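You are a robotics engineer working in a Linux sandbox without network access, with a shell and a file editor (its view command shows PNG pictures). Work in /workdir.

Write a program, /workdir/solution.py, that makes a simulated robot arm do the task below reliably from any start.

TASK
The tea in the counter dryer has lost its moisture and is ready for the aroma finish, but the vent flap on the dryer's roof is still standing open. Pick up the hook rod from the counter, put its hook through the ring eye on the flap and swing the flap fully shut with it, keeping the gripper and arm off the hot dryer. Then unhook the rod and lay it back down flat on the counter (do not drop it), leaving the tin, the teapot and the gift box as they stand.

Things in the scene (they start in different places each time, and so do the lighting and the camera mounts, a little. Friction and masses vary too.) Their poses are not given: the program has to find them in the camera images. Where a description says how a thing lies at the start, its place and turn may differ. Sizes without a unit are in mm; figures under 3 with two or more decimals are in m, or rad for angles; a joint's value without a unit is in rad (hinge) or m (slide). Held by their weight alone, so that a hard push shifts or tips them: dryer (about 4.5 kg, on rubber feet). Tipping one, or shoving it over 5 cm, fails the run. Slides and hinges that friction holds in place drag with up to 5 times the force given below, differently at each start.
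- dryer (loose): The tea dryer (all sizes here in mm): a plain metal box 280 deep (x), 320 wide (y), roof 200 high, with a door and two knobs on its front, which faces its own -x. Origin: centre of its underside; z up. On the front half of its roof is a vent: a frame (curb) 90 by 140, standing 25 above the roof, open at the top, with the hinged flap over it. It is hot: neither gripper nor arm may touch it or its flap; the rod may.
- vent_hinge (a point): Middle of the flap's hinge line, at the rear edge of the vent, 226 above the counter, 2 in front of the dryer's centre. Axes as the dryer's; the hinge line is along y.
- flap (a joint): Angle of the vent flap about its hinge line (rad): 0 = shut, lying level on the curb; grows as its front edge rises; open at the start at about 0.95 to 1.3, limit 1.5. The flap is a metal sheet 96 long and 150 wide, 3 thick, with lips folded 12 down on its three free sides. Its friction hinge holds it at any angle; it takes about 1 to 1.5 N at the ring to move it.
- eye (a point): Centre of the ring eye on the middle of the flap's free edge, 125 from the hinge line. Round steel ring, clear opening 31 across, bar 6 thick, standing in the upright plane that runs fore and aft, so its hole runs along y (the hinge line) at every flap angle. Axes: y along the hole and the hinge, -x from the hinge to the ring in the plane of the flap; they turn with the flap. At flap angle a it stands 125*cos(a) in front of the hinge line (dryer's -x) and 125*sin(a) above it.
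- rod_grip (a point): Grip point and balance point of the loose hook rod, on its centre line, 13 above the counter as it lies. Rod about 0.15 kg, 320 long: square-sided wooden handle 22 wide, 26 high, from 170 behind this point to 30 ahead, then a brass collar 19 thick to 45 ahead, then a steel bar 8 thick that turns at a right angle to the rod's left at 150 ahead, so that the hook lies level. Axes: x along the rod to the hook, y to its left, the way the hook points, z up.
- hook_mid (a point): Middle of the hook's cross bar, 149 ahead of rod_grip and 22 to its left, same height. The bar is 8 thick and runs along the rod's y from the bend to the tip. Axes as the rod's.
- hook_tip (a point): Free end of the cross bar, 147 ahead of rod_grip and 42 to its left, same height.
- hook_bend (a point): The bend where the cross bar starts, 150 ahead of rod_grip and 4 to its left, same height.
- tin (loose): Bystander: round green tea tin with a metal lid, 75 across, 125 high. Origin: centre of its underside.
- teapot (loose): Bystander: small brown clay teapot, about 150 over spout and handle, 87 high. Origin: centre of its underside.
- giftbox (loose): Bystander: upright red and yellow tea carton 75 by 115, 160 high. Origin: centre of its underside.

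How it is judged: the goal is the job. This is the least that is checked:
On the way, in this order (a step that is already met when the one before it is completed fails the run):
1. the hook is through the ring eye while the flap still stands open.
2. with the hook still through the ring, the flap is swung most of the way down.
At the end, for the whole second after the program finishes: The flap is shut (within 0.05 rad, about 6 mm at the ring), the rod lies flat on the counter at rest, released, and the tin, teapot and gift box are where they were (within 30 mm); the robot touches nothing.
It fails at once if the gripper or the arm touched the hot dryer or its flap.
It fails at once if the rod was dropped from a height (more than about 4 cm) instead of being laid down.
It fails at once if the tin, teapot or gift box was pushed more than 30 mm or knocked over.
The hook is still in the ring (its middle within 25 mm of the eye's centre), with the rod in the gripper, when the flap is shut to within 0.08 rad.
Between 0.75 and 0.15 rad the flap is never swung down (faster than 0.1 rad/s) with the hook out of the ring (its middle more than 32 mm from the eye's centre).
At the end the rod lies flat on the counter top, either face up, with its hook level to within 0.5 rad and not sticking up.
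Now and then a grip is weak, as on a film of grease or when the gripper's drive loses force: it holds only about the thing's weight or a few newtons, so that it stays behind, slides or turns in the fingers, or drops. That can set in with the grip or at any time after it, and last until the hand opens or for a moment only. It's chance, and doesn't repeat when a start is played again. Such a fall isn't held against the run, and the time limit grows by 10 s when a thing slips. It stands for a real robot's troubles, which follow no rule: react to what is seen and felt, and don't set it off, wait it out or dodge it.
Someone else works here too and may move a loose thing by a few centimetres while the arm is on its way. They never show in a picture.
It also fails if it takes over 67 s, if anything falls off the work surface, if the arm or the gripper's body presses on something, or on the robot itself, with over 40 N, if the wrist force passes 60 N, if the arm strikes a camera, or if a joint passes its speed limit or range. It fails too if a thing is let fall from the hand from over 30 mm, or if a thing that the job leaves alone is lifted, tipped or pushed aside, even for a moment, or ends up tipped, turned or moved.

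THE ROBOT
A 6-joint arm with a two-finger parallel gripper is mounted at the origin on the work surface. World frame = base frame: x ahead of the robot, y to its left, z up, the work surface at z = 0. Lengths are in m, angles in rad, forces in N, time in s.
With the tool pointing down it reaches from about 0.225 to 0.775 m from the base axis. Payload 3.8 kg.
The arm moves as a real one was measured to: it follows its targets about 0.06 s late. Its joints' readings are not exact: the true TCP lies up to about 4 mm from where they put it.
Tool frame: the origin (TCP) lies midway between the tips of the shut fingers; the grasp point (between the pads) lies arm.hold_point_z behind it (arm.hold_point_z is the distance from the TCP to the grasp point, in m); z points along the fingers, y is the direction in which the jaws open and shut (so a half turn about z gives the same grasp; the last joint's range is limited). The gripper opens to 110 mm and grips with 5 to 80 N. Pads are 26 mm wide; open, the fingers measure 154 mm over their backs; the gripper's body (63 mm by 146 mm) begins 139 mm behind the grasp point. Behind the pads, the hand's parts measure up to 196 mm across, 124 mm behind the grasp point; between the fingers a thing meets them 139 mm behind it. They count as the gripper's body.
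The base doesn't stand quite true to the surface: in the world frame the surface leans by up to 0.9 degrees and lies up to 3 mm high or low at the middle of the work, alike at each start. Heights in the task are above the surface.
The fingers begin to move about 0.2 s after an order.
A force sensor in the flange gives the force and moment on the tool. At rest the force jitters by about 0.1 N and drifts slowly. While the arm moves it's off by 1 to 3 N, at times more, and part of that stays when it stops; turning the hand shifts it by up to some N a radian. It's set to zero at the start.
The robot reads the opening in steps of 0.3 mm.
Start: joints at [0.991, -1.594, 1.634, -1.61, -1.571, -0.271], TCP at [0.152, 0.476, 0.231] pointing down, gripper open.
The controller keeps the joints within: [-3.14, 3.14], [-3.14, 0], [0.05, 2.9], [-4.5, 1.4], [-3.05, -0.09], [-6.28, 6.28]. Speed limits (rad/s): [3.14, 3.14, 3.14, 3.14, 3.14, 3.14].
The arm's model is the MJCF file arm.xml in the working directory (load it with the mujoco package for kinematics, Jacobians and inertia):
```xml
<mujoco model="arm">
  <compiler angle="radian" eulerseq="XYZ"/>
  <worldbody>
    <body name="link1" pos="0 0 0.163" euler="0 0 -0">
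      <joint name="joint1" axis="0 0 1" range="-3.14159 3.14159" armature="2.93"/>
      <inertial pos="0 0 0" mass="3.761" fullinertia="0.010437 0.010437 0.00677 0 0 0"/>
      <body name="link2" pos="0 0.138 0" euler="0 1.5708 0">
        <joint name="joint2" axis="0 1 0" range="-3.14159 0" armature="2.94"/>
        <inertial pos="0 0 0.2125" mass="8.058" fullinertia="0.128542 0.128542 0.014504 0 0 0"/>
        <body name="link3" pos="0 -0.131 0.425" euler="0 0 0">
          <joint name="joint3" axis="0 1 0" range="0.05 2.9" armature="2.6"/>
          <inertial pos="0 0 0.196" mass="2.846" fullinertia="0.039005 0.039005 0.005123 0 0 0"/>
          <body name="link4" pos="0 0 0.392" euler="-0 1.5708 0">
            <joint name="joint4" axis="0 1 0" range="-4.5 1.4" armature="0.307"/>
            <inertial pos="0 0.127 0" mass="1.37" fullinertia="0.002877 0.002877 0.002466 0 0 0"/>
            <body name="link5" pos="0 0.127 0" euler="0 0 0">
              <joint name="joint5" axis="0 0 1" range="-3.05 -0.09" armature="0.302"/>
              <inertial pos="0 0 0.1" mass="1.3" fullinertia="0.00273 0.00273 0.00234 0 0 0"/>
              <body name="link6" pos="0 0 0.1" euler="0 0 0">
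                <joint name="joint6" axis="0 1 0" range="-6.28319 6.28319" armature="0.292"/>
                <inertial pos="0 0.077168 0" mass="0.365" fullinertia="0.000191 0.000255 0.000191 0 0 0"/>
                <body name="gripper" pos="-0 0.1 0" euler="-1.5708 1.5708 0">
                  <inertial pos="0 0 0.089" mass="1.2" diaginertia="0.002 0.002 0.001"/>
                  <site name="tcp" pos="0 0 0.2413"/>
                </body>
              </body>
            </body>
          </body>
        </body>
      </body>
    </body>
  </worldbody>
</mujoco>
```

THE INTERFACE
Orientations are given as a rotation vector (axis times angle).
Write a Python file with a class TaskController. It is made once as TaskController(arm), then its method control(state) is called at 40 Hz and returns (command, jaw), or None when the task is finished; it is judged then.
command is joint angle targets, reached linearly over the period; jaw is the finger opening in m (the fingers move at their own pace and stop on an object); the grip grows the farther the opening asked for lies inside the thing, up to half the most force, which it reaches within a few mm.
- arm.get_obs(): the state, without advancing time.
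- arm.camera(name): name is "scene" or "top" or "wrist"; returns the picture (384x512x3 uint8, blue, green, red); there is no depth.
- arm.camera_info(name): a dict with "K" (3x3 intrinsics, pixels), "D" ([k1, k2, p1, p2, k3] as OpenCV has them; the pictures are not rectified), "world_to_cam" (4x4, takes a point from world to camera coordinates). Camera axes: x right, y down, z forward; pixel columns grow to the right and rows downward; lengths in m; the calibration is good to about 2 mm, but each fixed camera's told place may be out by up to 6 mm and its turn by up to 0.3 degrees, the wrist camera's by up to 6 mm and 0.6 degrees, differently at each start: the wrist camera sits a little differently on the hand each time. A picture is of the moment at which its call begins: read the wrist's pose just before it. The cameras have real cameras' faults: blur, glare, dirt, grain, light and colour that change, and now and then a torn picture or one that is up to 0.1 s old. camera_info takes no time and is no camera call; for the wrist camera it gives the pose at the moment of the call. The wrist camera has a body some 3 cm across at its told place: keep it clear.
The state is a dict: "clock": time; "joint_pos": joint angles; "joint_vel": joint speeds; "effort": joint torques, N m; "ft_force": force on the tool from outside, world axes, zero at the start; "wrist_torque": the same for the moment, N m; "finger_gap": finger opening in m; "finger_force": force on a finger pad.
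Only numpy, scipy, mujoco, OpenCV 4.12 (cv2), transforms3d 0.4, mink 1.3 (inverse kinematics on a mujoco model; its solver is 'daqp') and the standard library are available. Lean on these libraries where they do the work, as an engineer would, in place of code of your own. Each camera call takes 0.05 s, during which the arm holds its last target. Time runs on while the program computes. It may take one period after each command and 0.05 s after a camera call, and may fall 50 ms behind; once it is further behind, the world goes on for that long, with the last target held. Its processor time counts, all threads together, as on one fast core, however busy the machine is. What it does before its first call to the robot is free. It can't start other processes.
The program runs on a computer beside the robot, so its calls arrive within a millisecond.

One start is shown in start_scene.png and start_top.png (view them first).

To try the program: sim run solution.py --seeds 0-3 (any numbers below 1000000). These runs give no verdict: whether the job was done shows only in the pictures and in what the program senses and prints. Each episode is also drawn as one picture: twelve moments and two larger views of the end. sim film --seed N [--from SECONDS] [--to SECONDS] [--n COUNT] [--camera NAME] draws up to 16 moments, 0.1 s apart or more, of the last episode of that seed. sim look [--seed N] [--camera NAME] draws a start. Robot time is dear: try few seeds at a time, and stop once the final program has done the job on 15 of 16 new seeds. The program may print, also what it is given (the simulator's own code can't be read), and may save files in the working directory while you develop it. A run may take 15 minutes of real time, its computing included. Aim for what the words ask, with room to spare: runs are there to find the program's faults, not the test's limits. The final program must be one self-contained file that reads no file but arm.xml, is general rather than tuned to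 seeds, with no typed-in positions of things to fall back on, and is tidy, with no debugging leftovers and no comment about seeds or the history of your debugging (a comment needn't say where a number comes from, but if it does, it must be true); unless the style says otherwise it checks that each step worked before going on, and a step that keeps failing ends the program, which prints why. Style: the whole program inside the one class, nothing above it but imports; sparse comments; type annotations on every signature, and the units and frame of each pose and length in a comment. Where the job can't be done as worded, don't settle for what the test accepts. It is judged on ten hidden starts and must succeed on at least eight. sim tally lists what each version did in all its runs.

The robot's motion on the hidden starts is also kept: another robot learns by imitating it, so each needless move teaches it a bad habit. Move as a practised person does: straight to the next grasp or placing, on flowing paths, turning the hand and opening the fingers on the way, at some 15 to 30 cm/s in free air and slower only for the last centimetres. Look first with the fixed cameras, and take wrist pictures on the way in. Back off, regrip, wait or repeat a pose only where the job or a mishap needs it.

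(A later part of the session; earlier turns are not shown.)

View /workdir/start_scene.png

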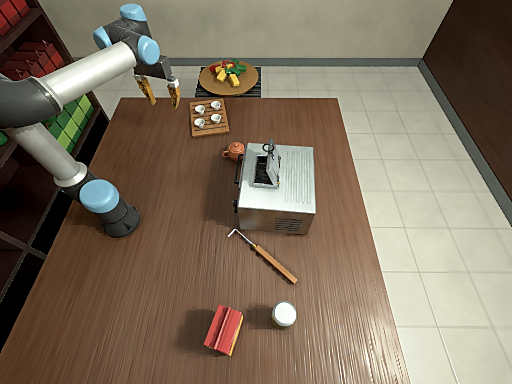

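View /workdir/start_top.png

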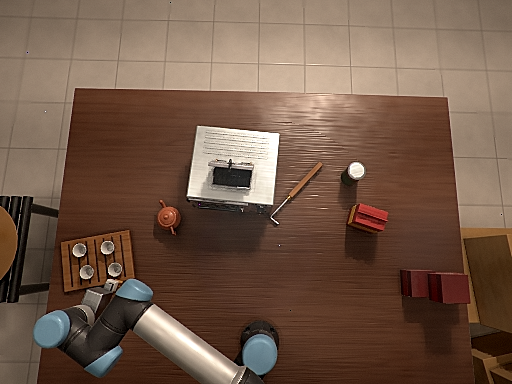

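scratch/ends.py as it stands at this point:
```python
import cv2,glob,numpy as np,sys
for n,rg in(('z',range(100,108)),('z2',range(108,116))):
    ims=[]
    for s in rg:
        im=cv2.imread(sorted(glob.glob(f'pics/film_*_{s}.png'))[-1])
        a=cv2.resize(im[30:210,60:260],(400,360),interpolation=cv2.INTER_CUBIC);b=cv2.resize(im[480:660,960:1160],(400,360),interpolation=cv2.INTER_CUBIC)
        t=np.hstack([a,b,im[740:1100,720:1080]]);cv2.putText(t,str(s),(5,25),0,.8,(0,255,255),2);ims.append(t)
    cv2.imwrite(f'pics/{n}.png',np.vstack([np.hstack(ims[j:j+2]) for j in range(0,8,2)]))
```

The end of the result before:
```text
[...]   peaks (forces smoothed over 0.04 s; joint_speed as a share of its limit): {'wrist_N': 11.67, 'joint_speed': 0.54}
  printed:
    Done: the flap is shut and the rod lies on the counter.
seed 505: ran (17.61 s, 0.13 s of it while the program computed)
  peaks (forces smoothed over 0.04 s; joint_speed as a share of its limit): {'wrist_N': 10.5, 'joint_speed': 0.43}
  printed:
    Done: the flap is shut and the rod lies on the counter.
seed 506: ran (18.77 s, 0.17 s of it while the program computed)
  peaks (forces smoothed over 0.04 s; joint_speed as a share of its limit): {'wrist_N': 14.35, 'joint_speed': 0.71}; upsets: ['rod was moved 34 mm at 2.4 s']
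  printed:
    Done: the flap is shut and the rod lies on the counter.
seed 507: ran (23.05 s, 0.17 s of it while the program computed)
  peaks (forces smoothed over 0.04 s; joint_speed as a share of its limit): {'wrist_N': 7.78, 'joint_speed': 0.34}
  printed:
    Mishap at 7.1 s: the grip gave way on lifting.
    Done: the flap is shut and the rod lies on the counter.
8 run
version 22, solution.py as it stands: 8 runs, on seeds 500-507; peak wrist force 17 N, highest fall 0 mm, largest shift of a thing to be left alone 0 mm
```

```bash
cd /workdir && sim run solution.py --seeds 508-515 | grep -v drawn; sim tally | tail -1; sed -i 's/range(100,108)/range(500,508)/;s/range(108,116)/range(508,516)/' scratch/ends.py && python scratch/ends.py; sim film --seed 507 --from 5 --to 12.5 --n 16 --camera wrist
```

```text
seed 508: ran (22.62 s, 0.17 s of it while the program computed)
  peaks (forces smoothed over 0.04 s; joint_speed as a share of its limit): {'wrist_N': 9.57, 'joint_speed': 0.66}; upsets: ['rod was moved 34 mm at 2.5 s']
  printed:
    Mishap at 12.8 s: the flap is still open.
    Done: the flap is shut and the rod lies on the counter.
seed 509: ran (17.37 s, 0.15 s of it while the program computed)
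  peaks (forces smoothed over 0.04 s; joint_speed as a share of its limit): {'wrist_N': 9.02, 'joint_speed': 0.76}
  printed:
    Done: the flap is shut and the rod lies on the counter.
seed 510: ran (17.88 s, 0.16 s of it while the program computed)
  peaks (forces smoothed over 0.04 s; joint_speed as a share of its limit): {'wrist_N': 12.35, 'joint_speed': 0.75}
  printed:
    Done: the flap is shut and the rod lies on the counter.
seed 511: ran (18.12 s, 0.15 s of it while the program computed)
  peaks (forces smoothed over 0.04 s; joint_speed as a share of its limit): {'wrist_N': 8.87, 'joint_speed': 0.65}
  printed:
    Done: the flap is shut and the rod lies on the counter.
seed 512: ran (22.51 s, 0.13 s of it while the program computed)
  peaks (forces smoothed over 0.04 s; joint_speed as a share of its limit): {'wrist_N': 10.35, 'joint_speed': 0.73}
  printed:
    Mishap at 5.8 s: the grip gave way on lifting.
    Done: the flap is shut and the rod lies on the counter.
seed 513: ran (17.78 s, 0.13 s of it while the program computed)
  peaks (forces smoothed over 0.04 s; joint_speed as a share of its limit): {'wrist_N': 10.72, 'joint_speed': 0.76}; upsets: ['rod was moved 31 mm at 2.1 s']
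  printed:
    Done: the flap is shut and the rod lies on the counter.
seed 514: ran (16.84 s, 0.14 s of it while the program computed)
  peaks (forces smoothed over 0.04 s; joint_speed as a share of its limit): {'wrist_N': 12.68, 'joint_speed': 0.74}
  printed:
    Done: the flap is shut and the rod lies on the counter.
seed 515: ran (17.47 s, 0.12 s of it while the program computed)
  peaks (forces smoothed over 0.04 s; joint_speed as a share of its limit): {'wrist_N': 11.95, 'joint_speed': 0.46}
  printed:
    Done: the flap is shut and the rod lies on the counter.
8 run
version 22, solution.py as it stands: 16 runs, on seeds 500-515; peak wrist force 17 N, highest fall 0 mm, largest shift of a thing to be left alone 0 mm
picture: /workdir/pics/part_6_507.png
```

```bash
cd /workdir && sim film --seed 508 --from 8.5 --to 18.2 --n 16 --camera wrist | tee /tmp/o; cp $(grep -o '/workdir.*png' /tmp/o) pics/z3.png
```

View /workdir/pics/z3.png

View /workdir/pics/z.png

View /workdir/pics/z2.png

View /workdir/pics/part_6_507.png

```text
picture: /workdir/pics/part_7_508.png
```

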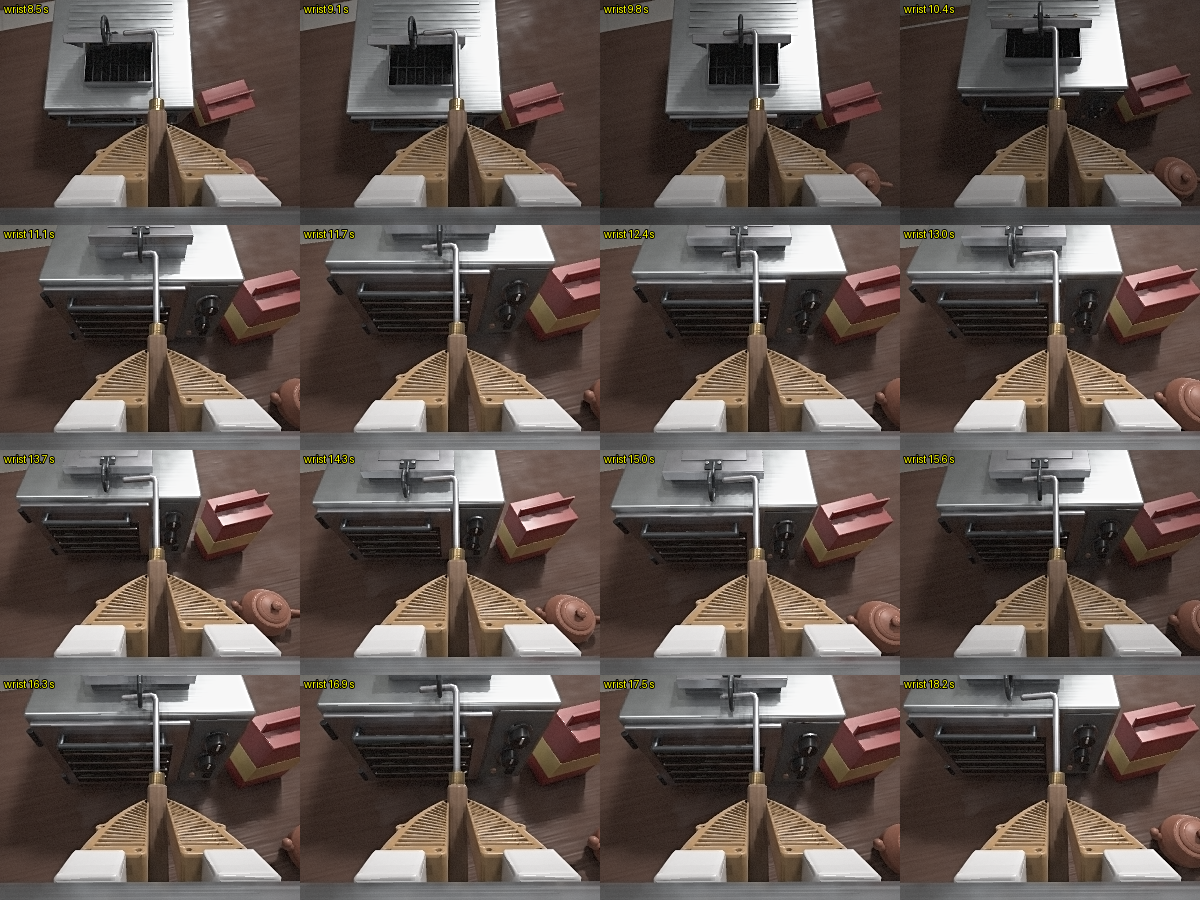

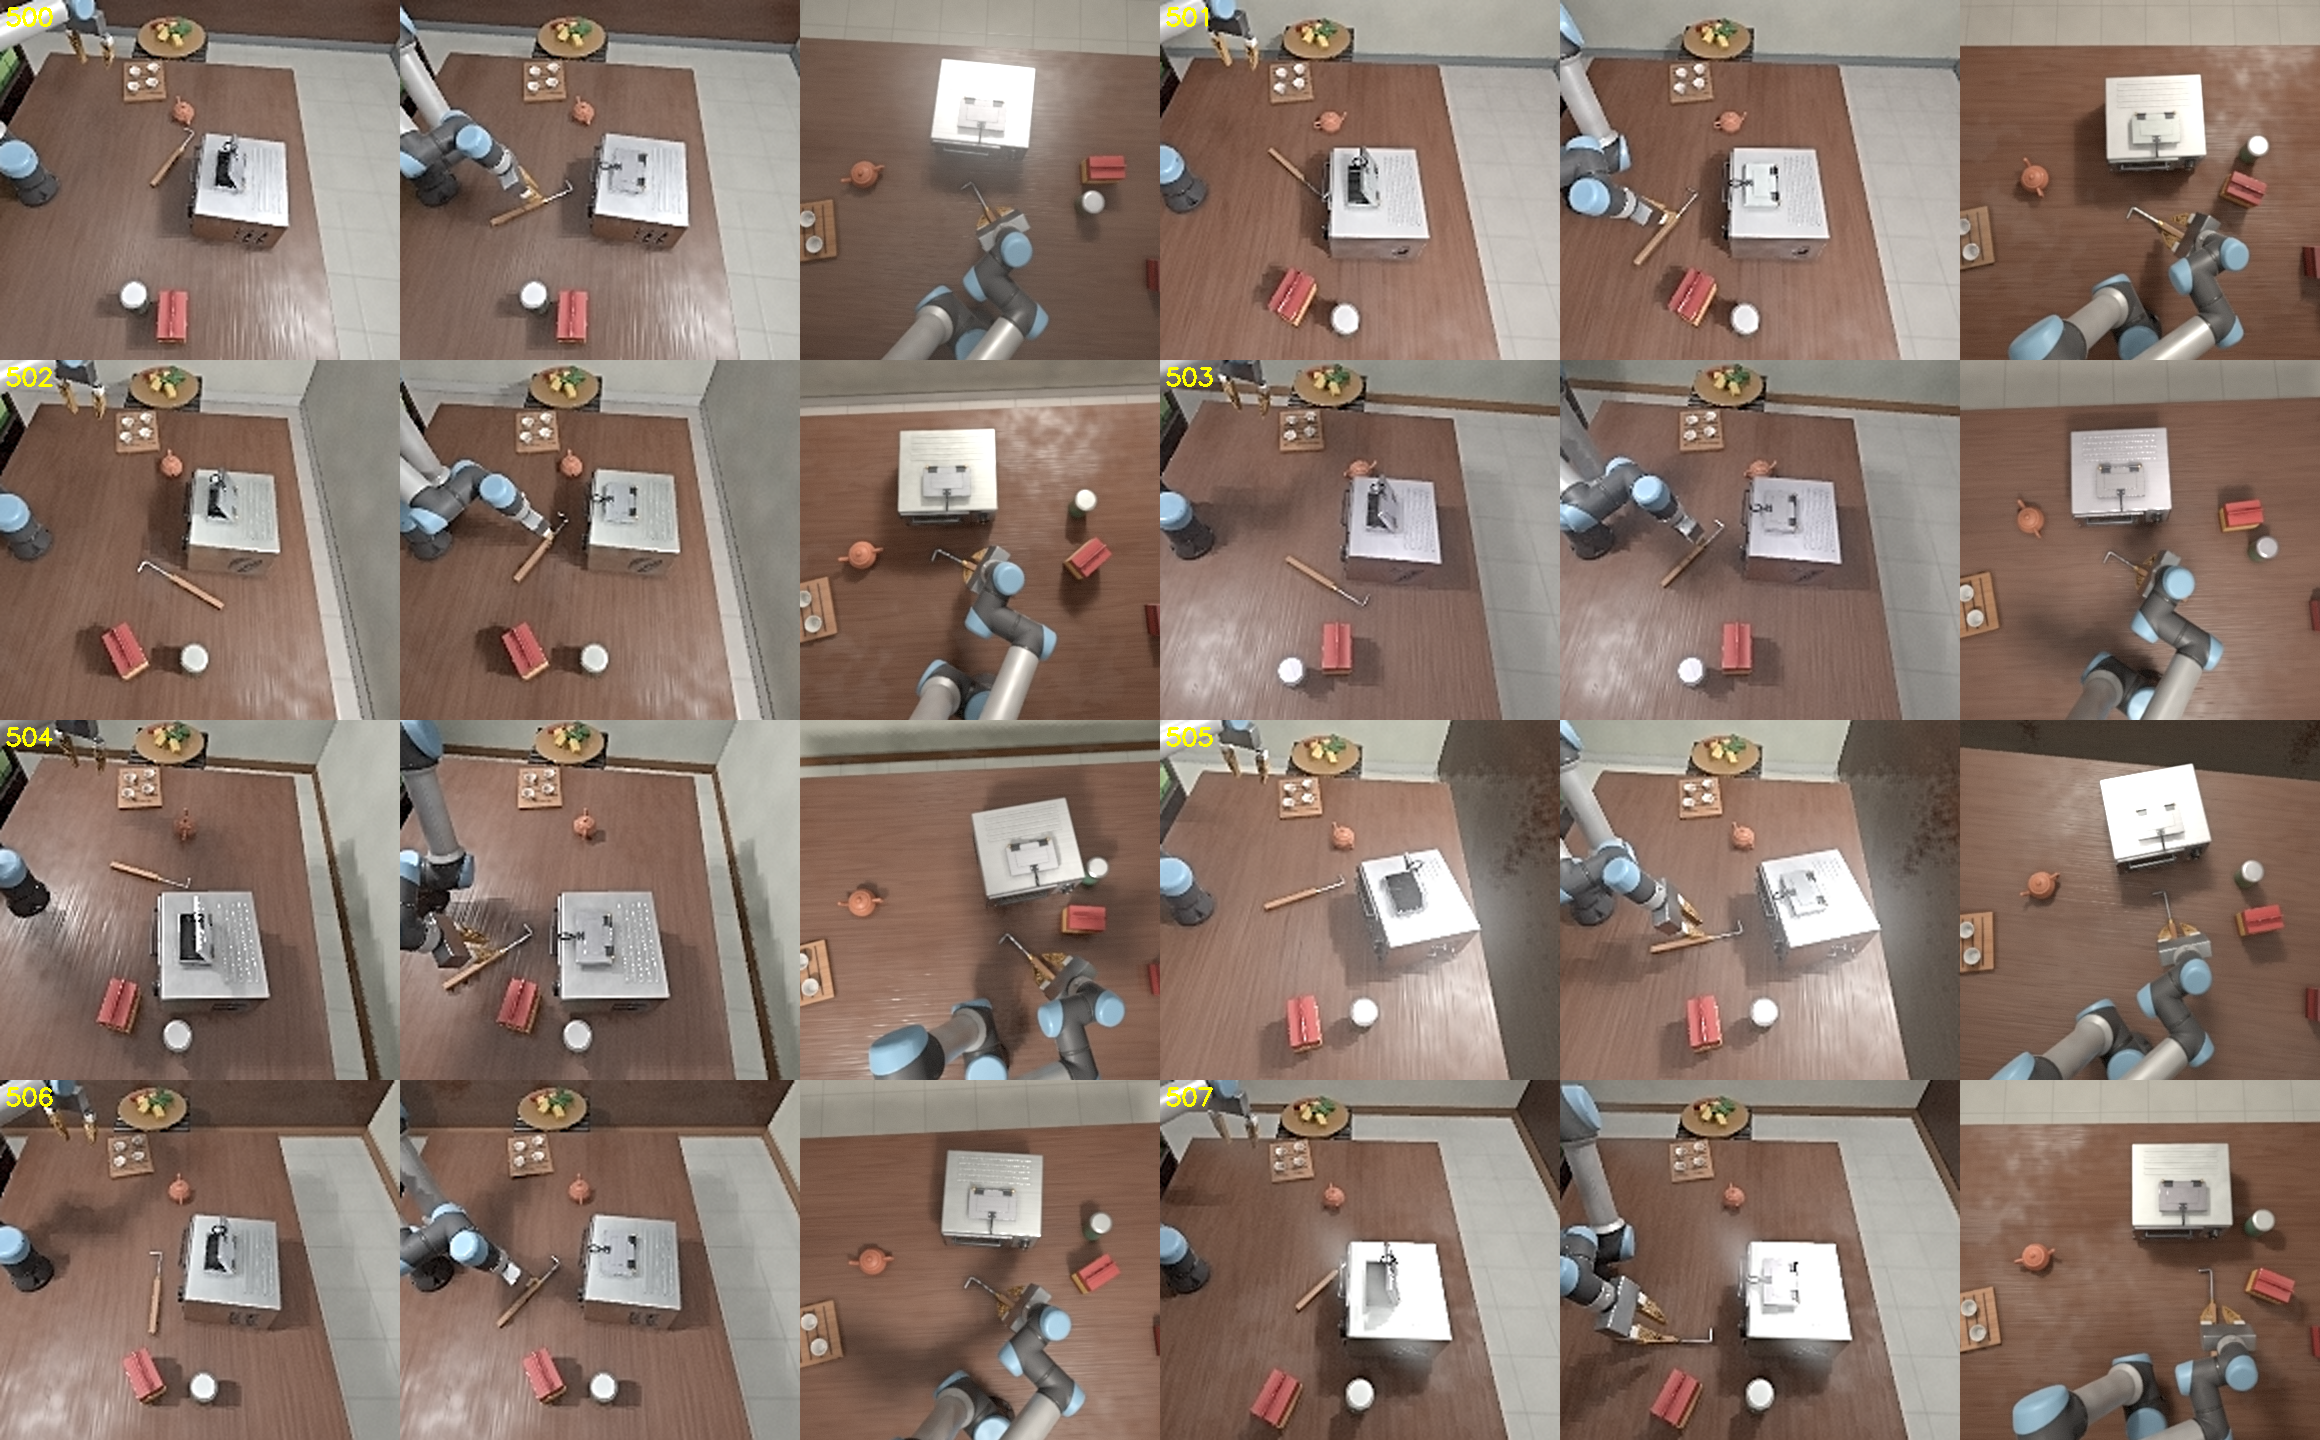

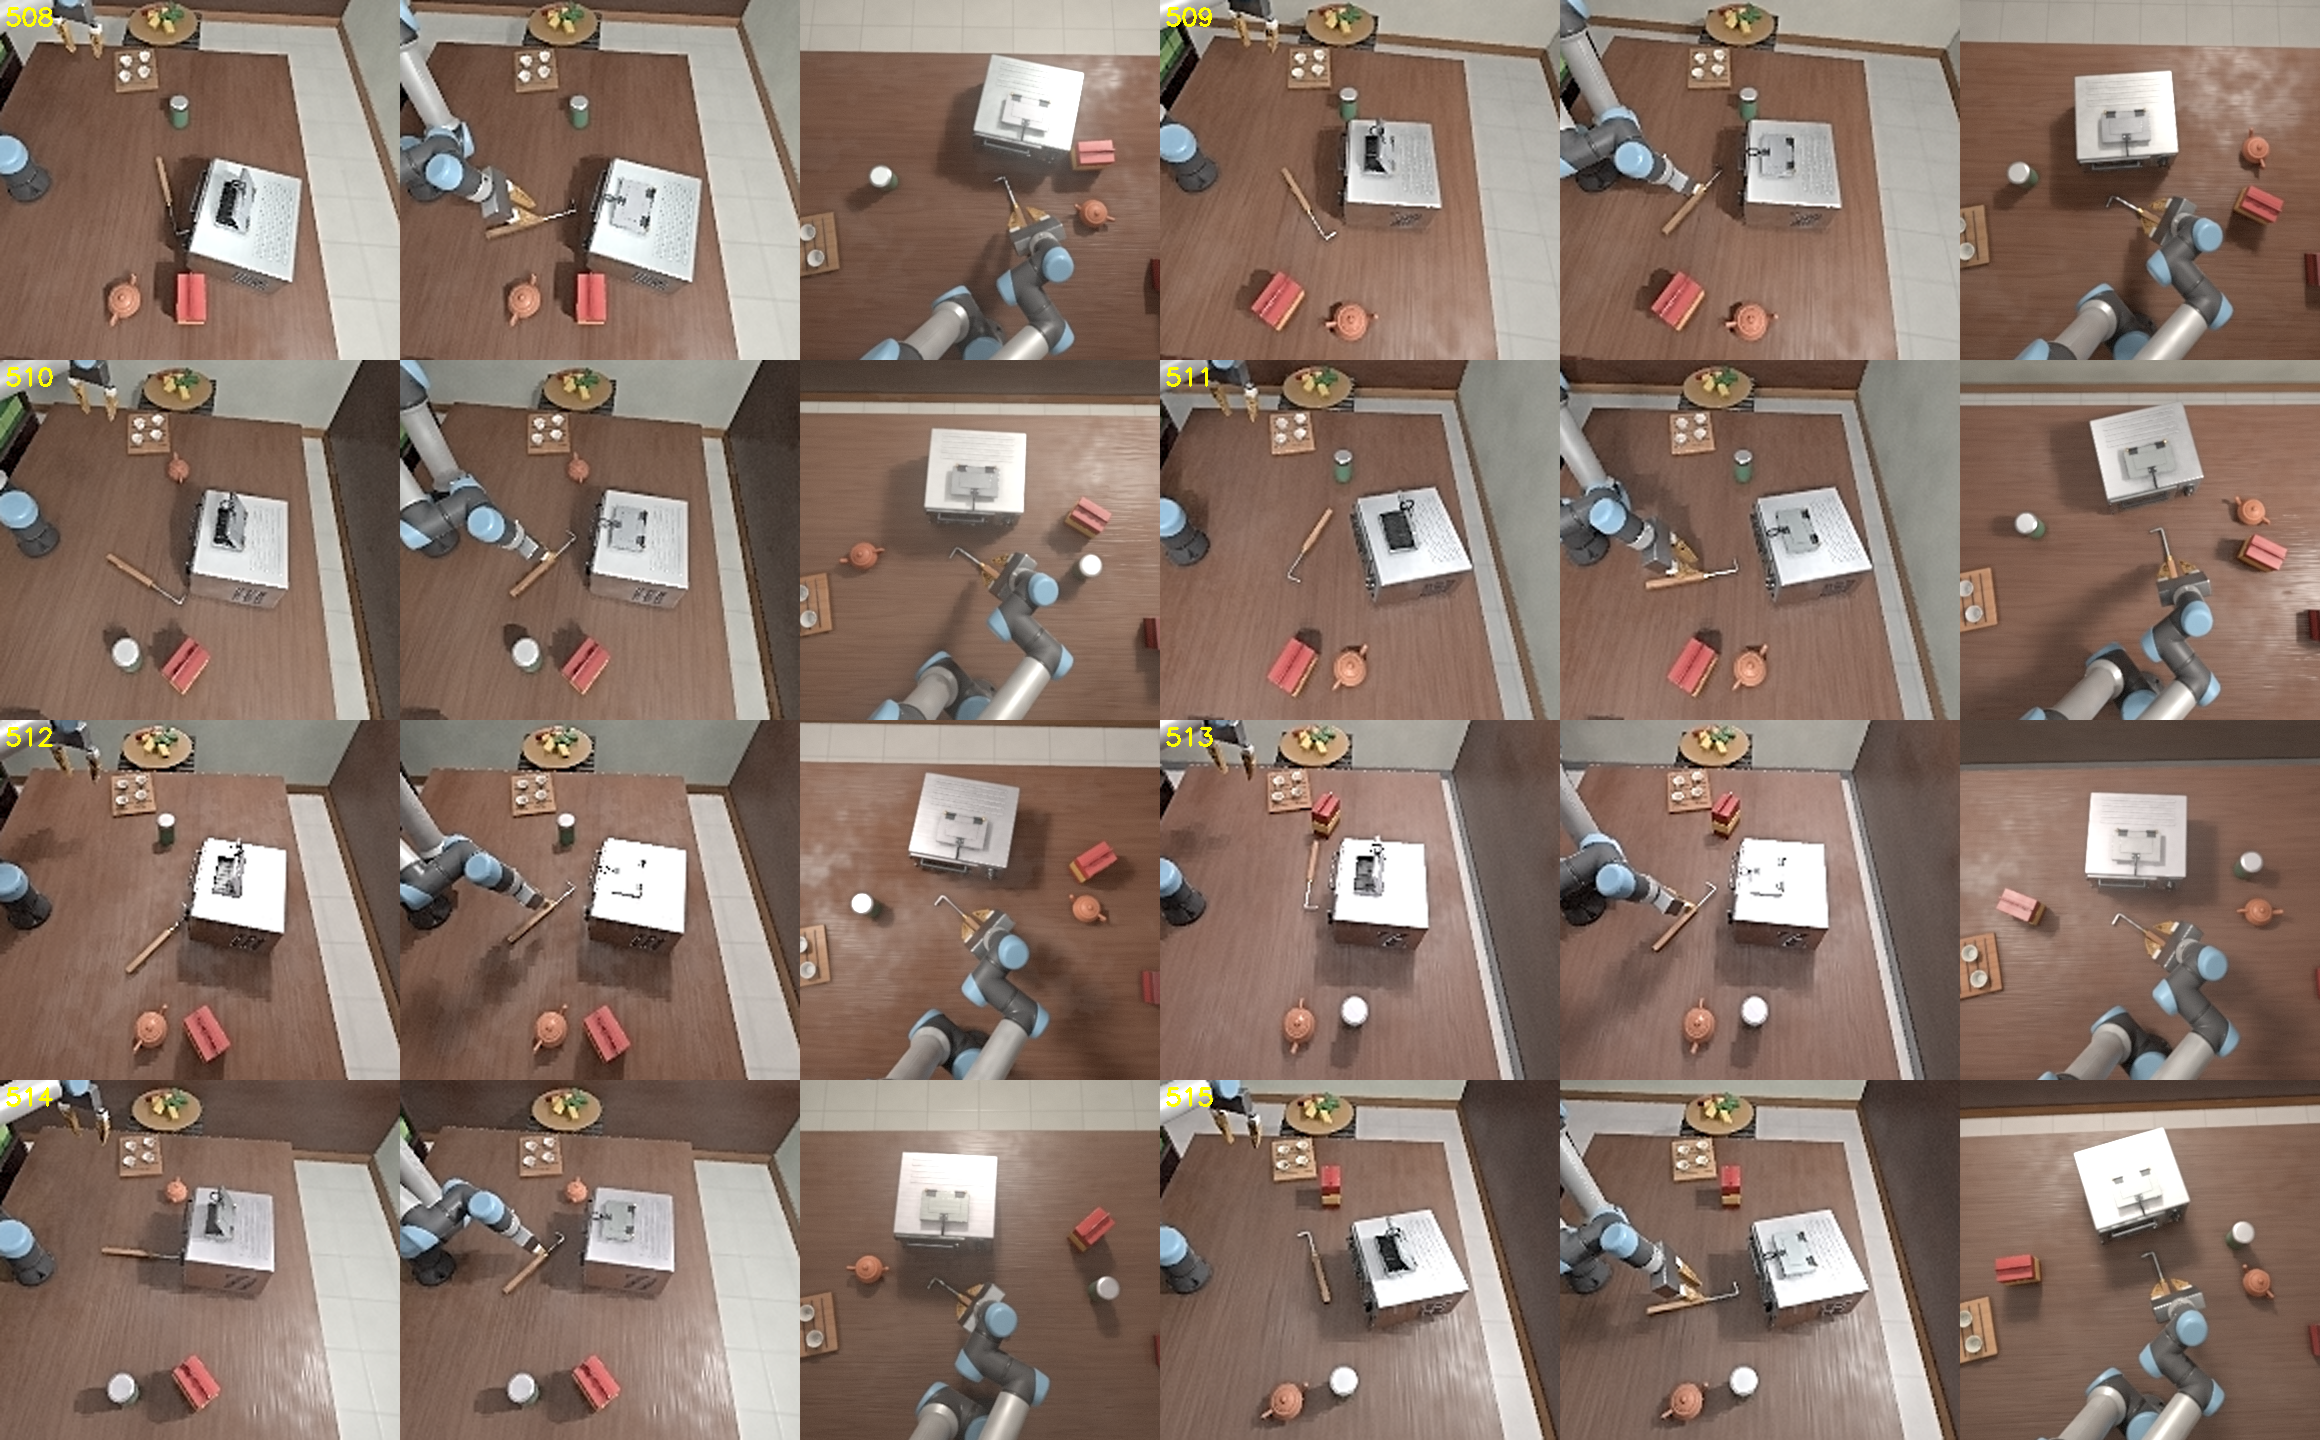

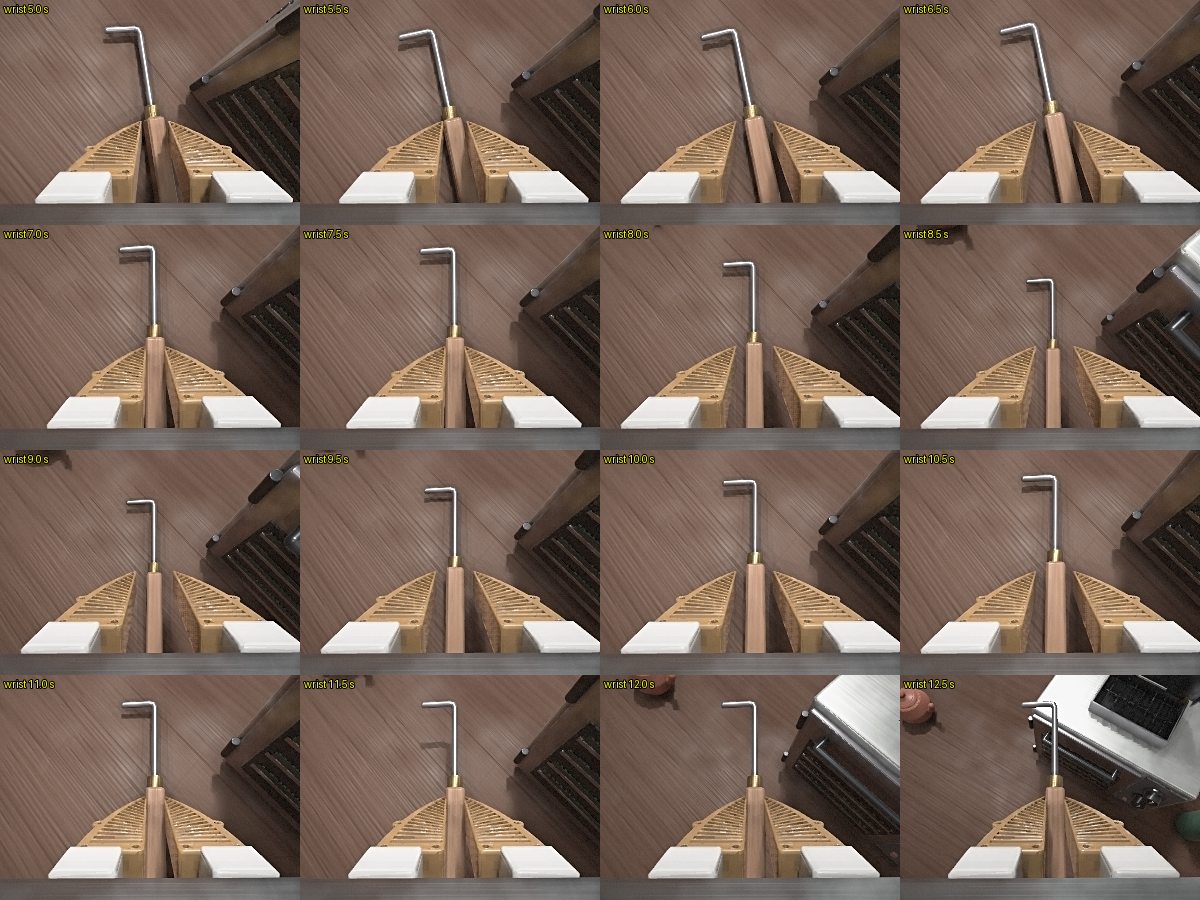

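```bash
cd /workdir && mv dbg.py scratch/ && mv data scratch/data2 && rm -rf __pycache__; grep -niE 'seed|debug' solution.py; sed -n 1,16p solution.py; wc -l solution.py; ls; sim tally | tail -11
```

```text
from collections import deque
from collections.abc import Callable, Generator, Sequence
from itertools import product
from types import SimpleNamespace
from typing import Any

import cv2
import mink
import mujoco
import numpy as np
from scipy import fft
from scipy.interpolate import BPoly
from scipy.spatial.transform import Rotation


class TaskController:
1086 solution.py
arm.xml
pics
scratch
solution.py
start_scene.png
start_top.png
version 12, dbg.py: 1 runs, on seeds 14; peak wrist force 10 N, highest fall 0 mm, largest shift of a thing to be left alone 0 mm
version 13, solution.py: 8 runs, on seeds 200-207; peak wrist force 62 N, highest fall 0 mm, largest shift of a thing to be left alone 0 mm
version 14, dbg.py: 3 runs, on seeds 21,204-205; peak wrist force 13 N, highest fall 0 mm, largest shift of a thing to be left alone 0 mm
version 15, dbg.py: 3 runs, on seeds 14,21,205; peak wrist force 15 N, highest fall 0 mm, largest shift of a thing to be left alone 0 mm
version 16, dbg.py: 2 runs, on seeds 21,205; peak wrist force 13 N, highest fall 0 mm, largest shift of a thing to be left alone 0 mm
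version 17, solution.py: 8 runs, on seeds 300-307; peak wrist force 15 N, highest fall 0 mm, largest shift of a thing to be left alone 0 mm
version 18, dbg.py: 1 runs, on seeds 302; peak wrist force 12 N, highest fall 0 mm, largest shift of a thing to be left alone 0 mm
version 19, solution.py: 8 runs, on seeds 400-407; peak wrist force 14 N, highest fall 0 mm, largest shift of a thing to be left alone 0 mm
version 20, dbg.py: 1 runs, on seeds 404; peak wrist force 3 N, highest fall 0 mm, largest shift of a thing to be left alone 0 mm
version 21, dbg.py: 1 runs, on seeds 404; peak wrist force 13 N, highest fall 0 mm, largest shift of a thing to be left alone 0 mm
version 22, solution.py as it stands: 16 runs, on seeds 500-515; peak wrist force 17 N, highest fall 0 mm, largest shift of a thing to be left alone 0 mm
```

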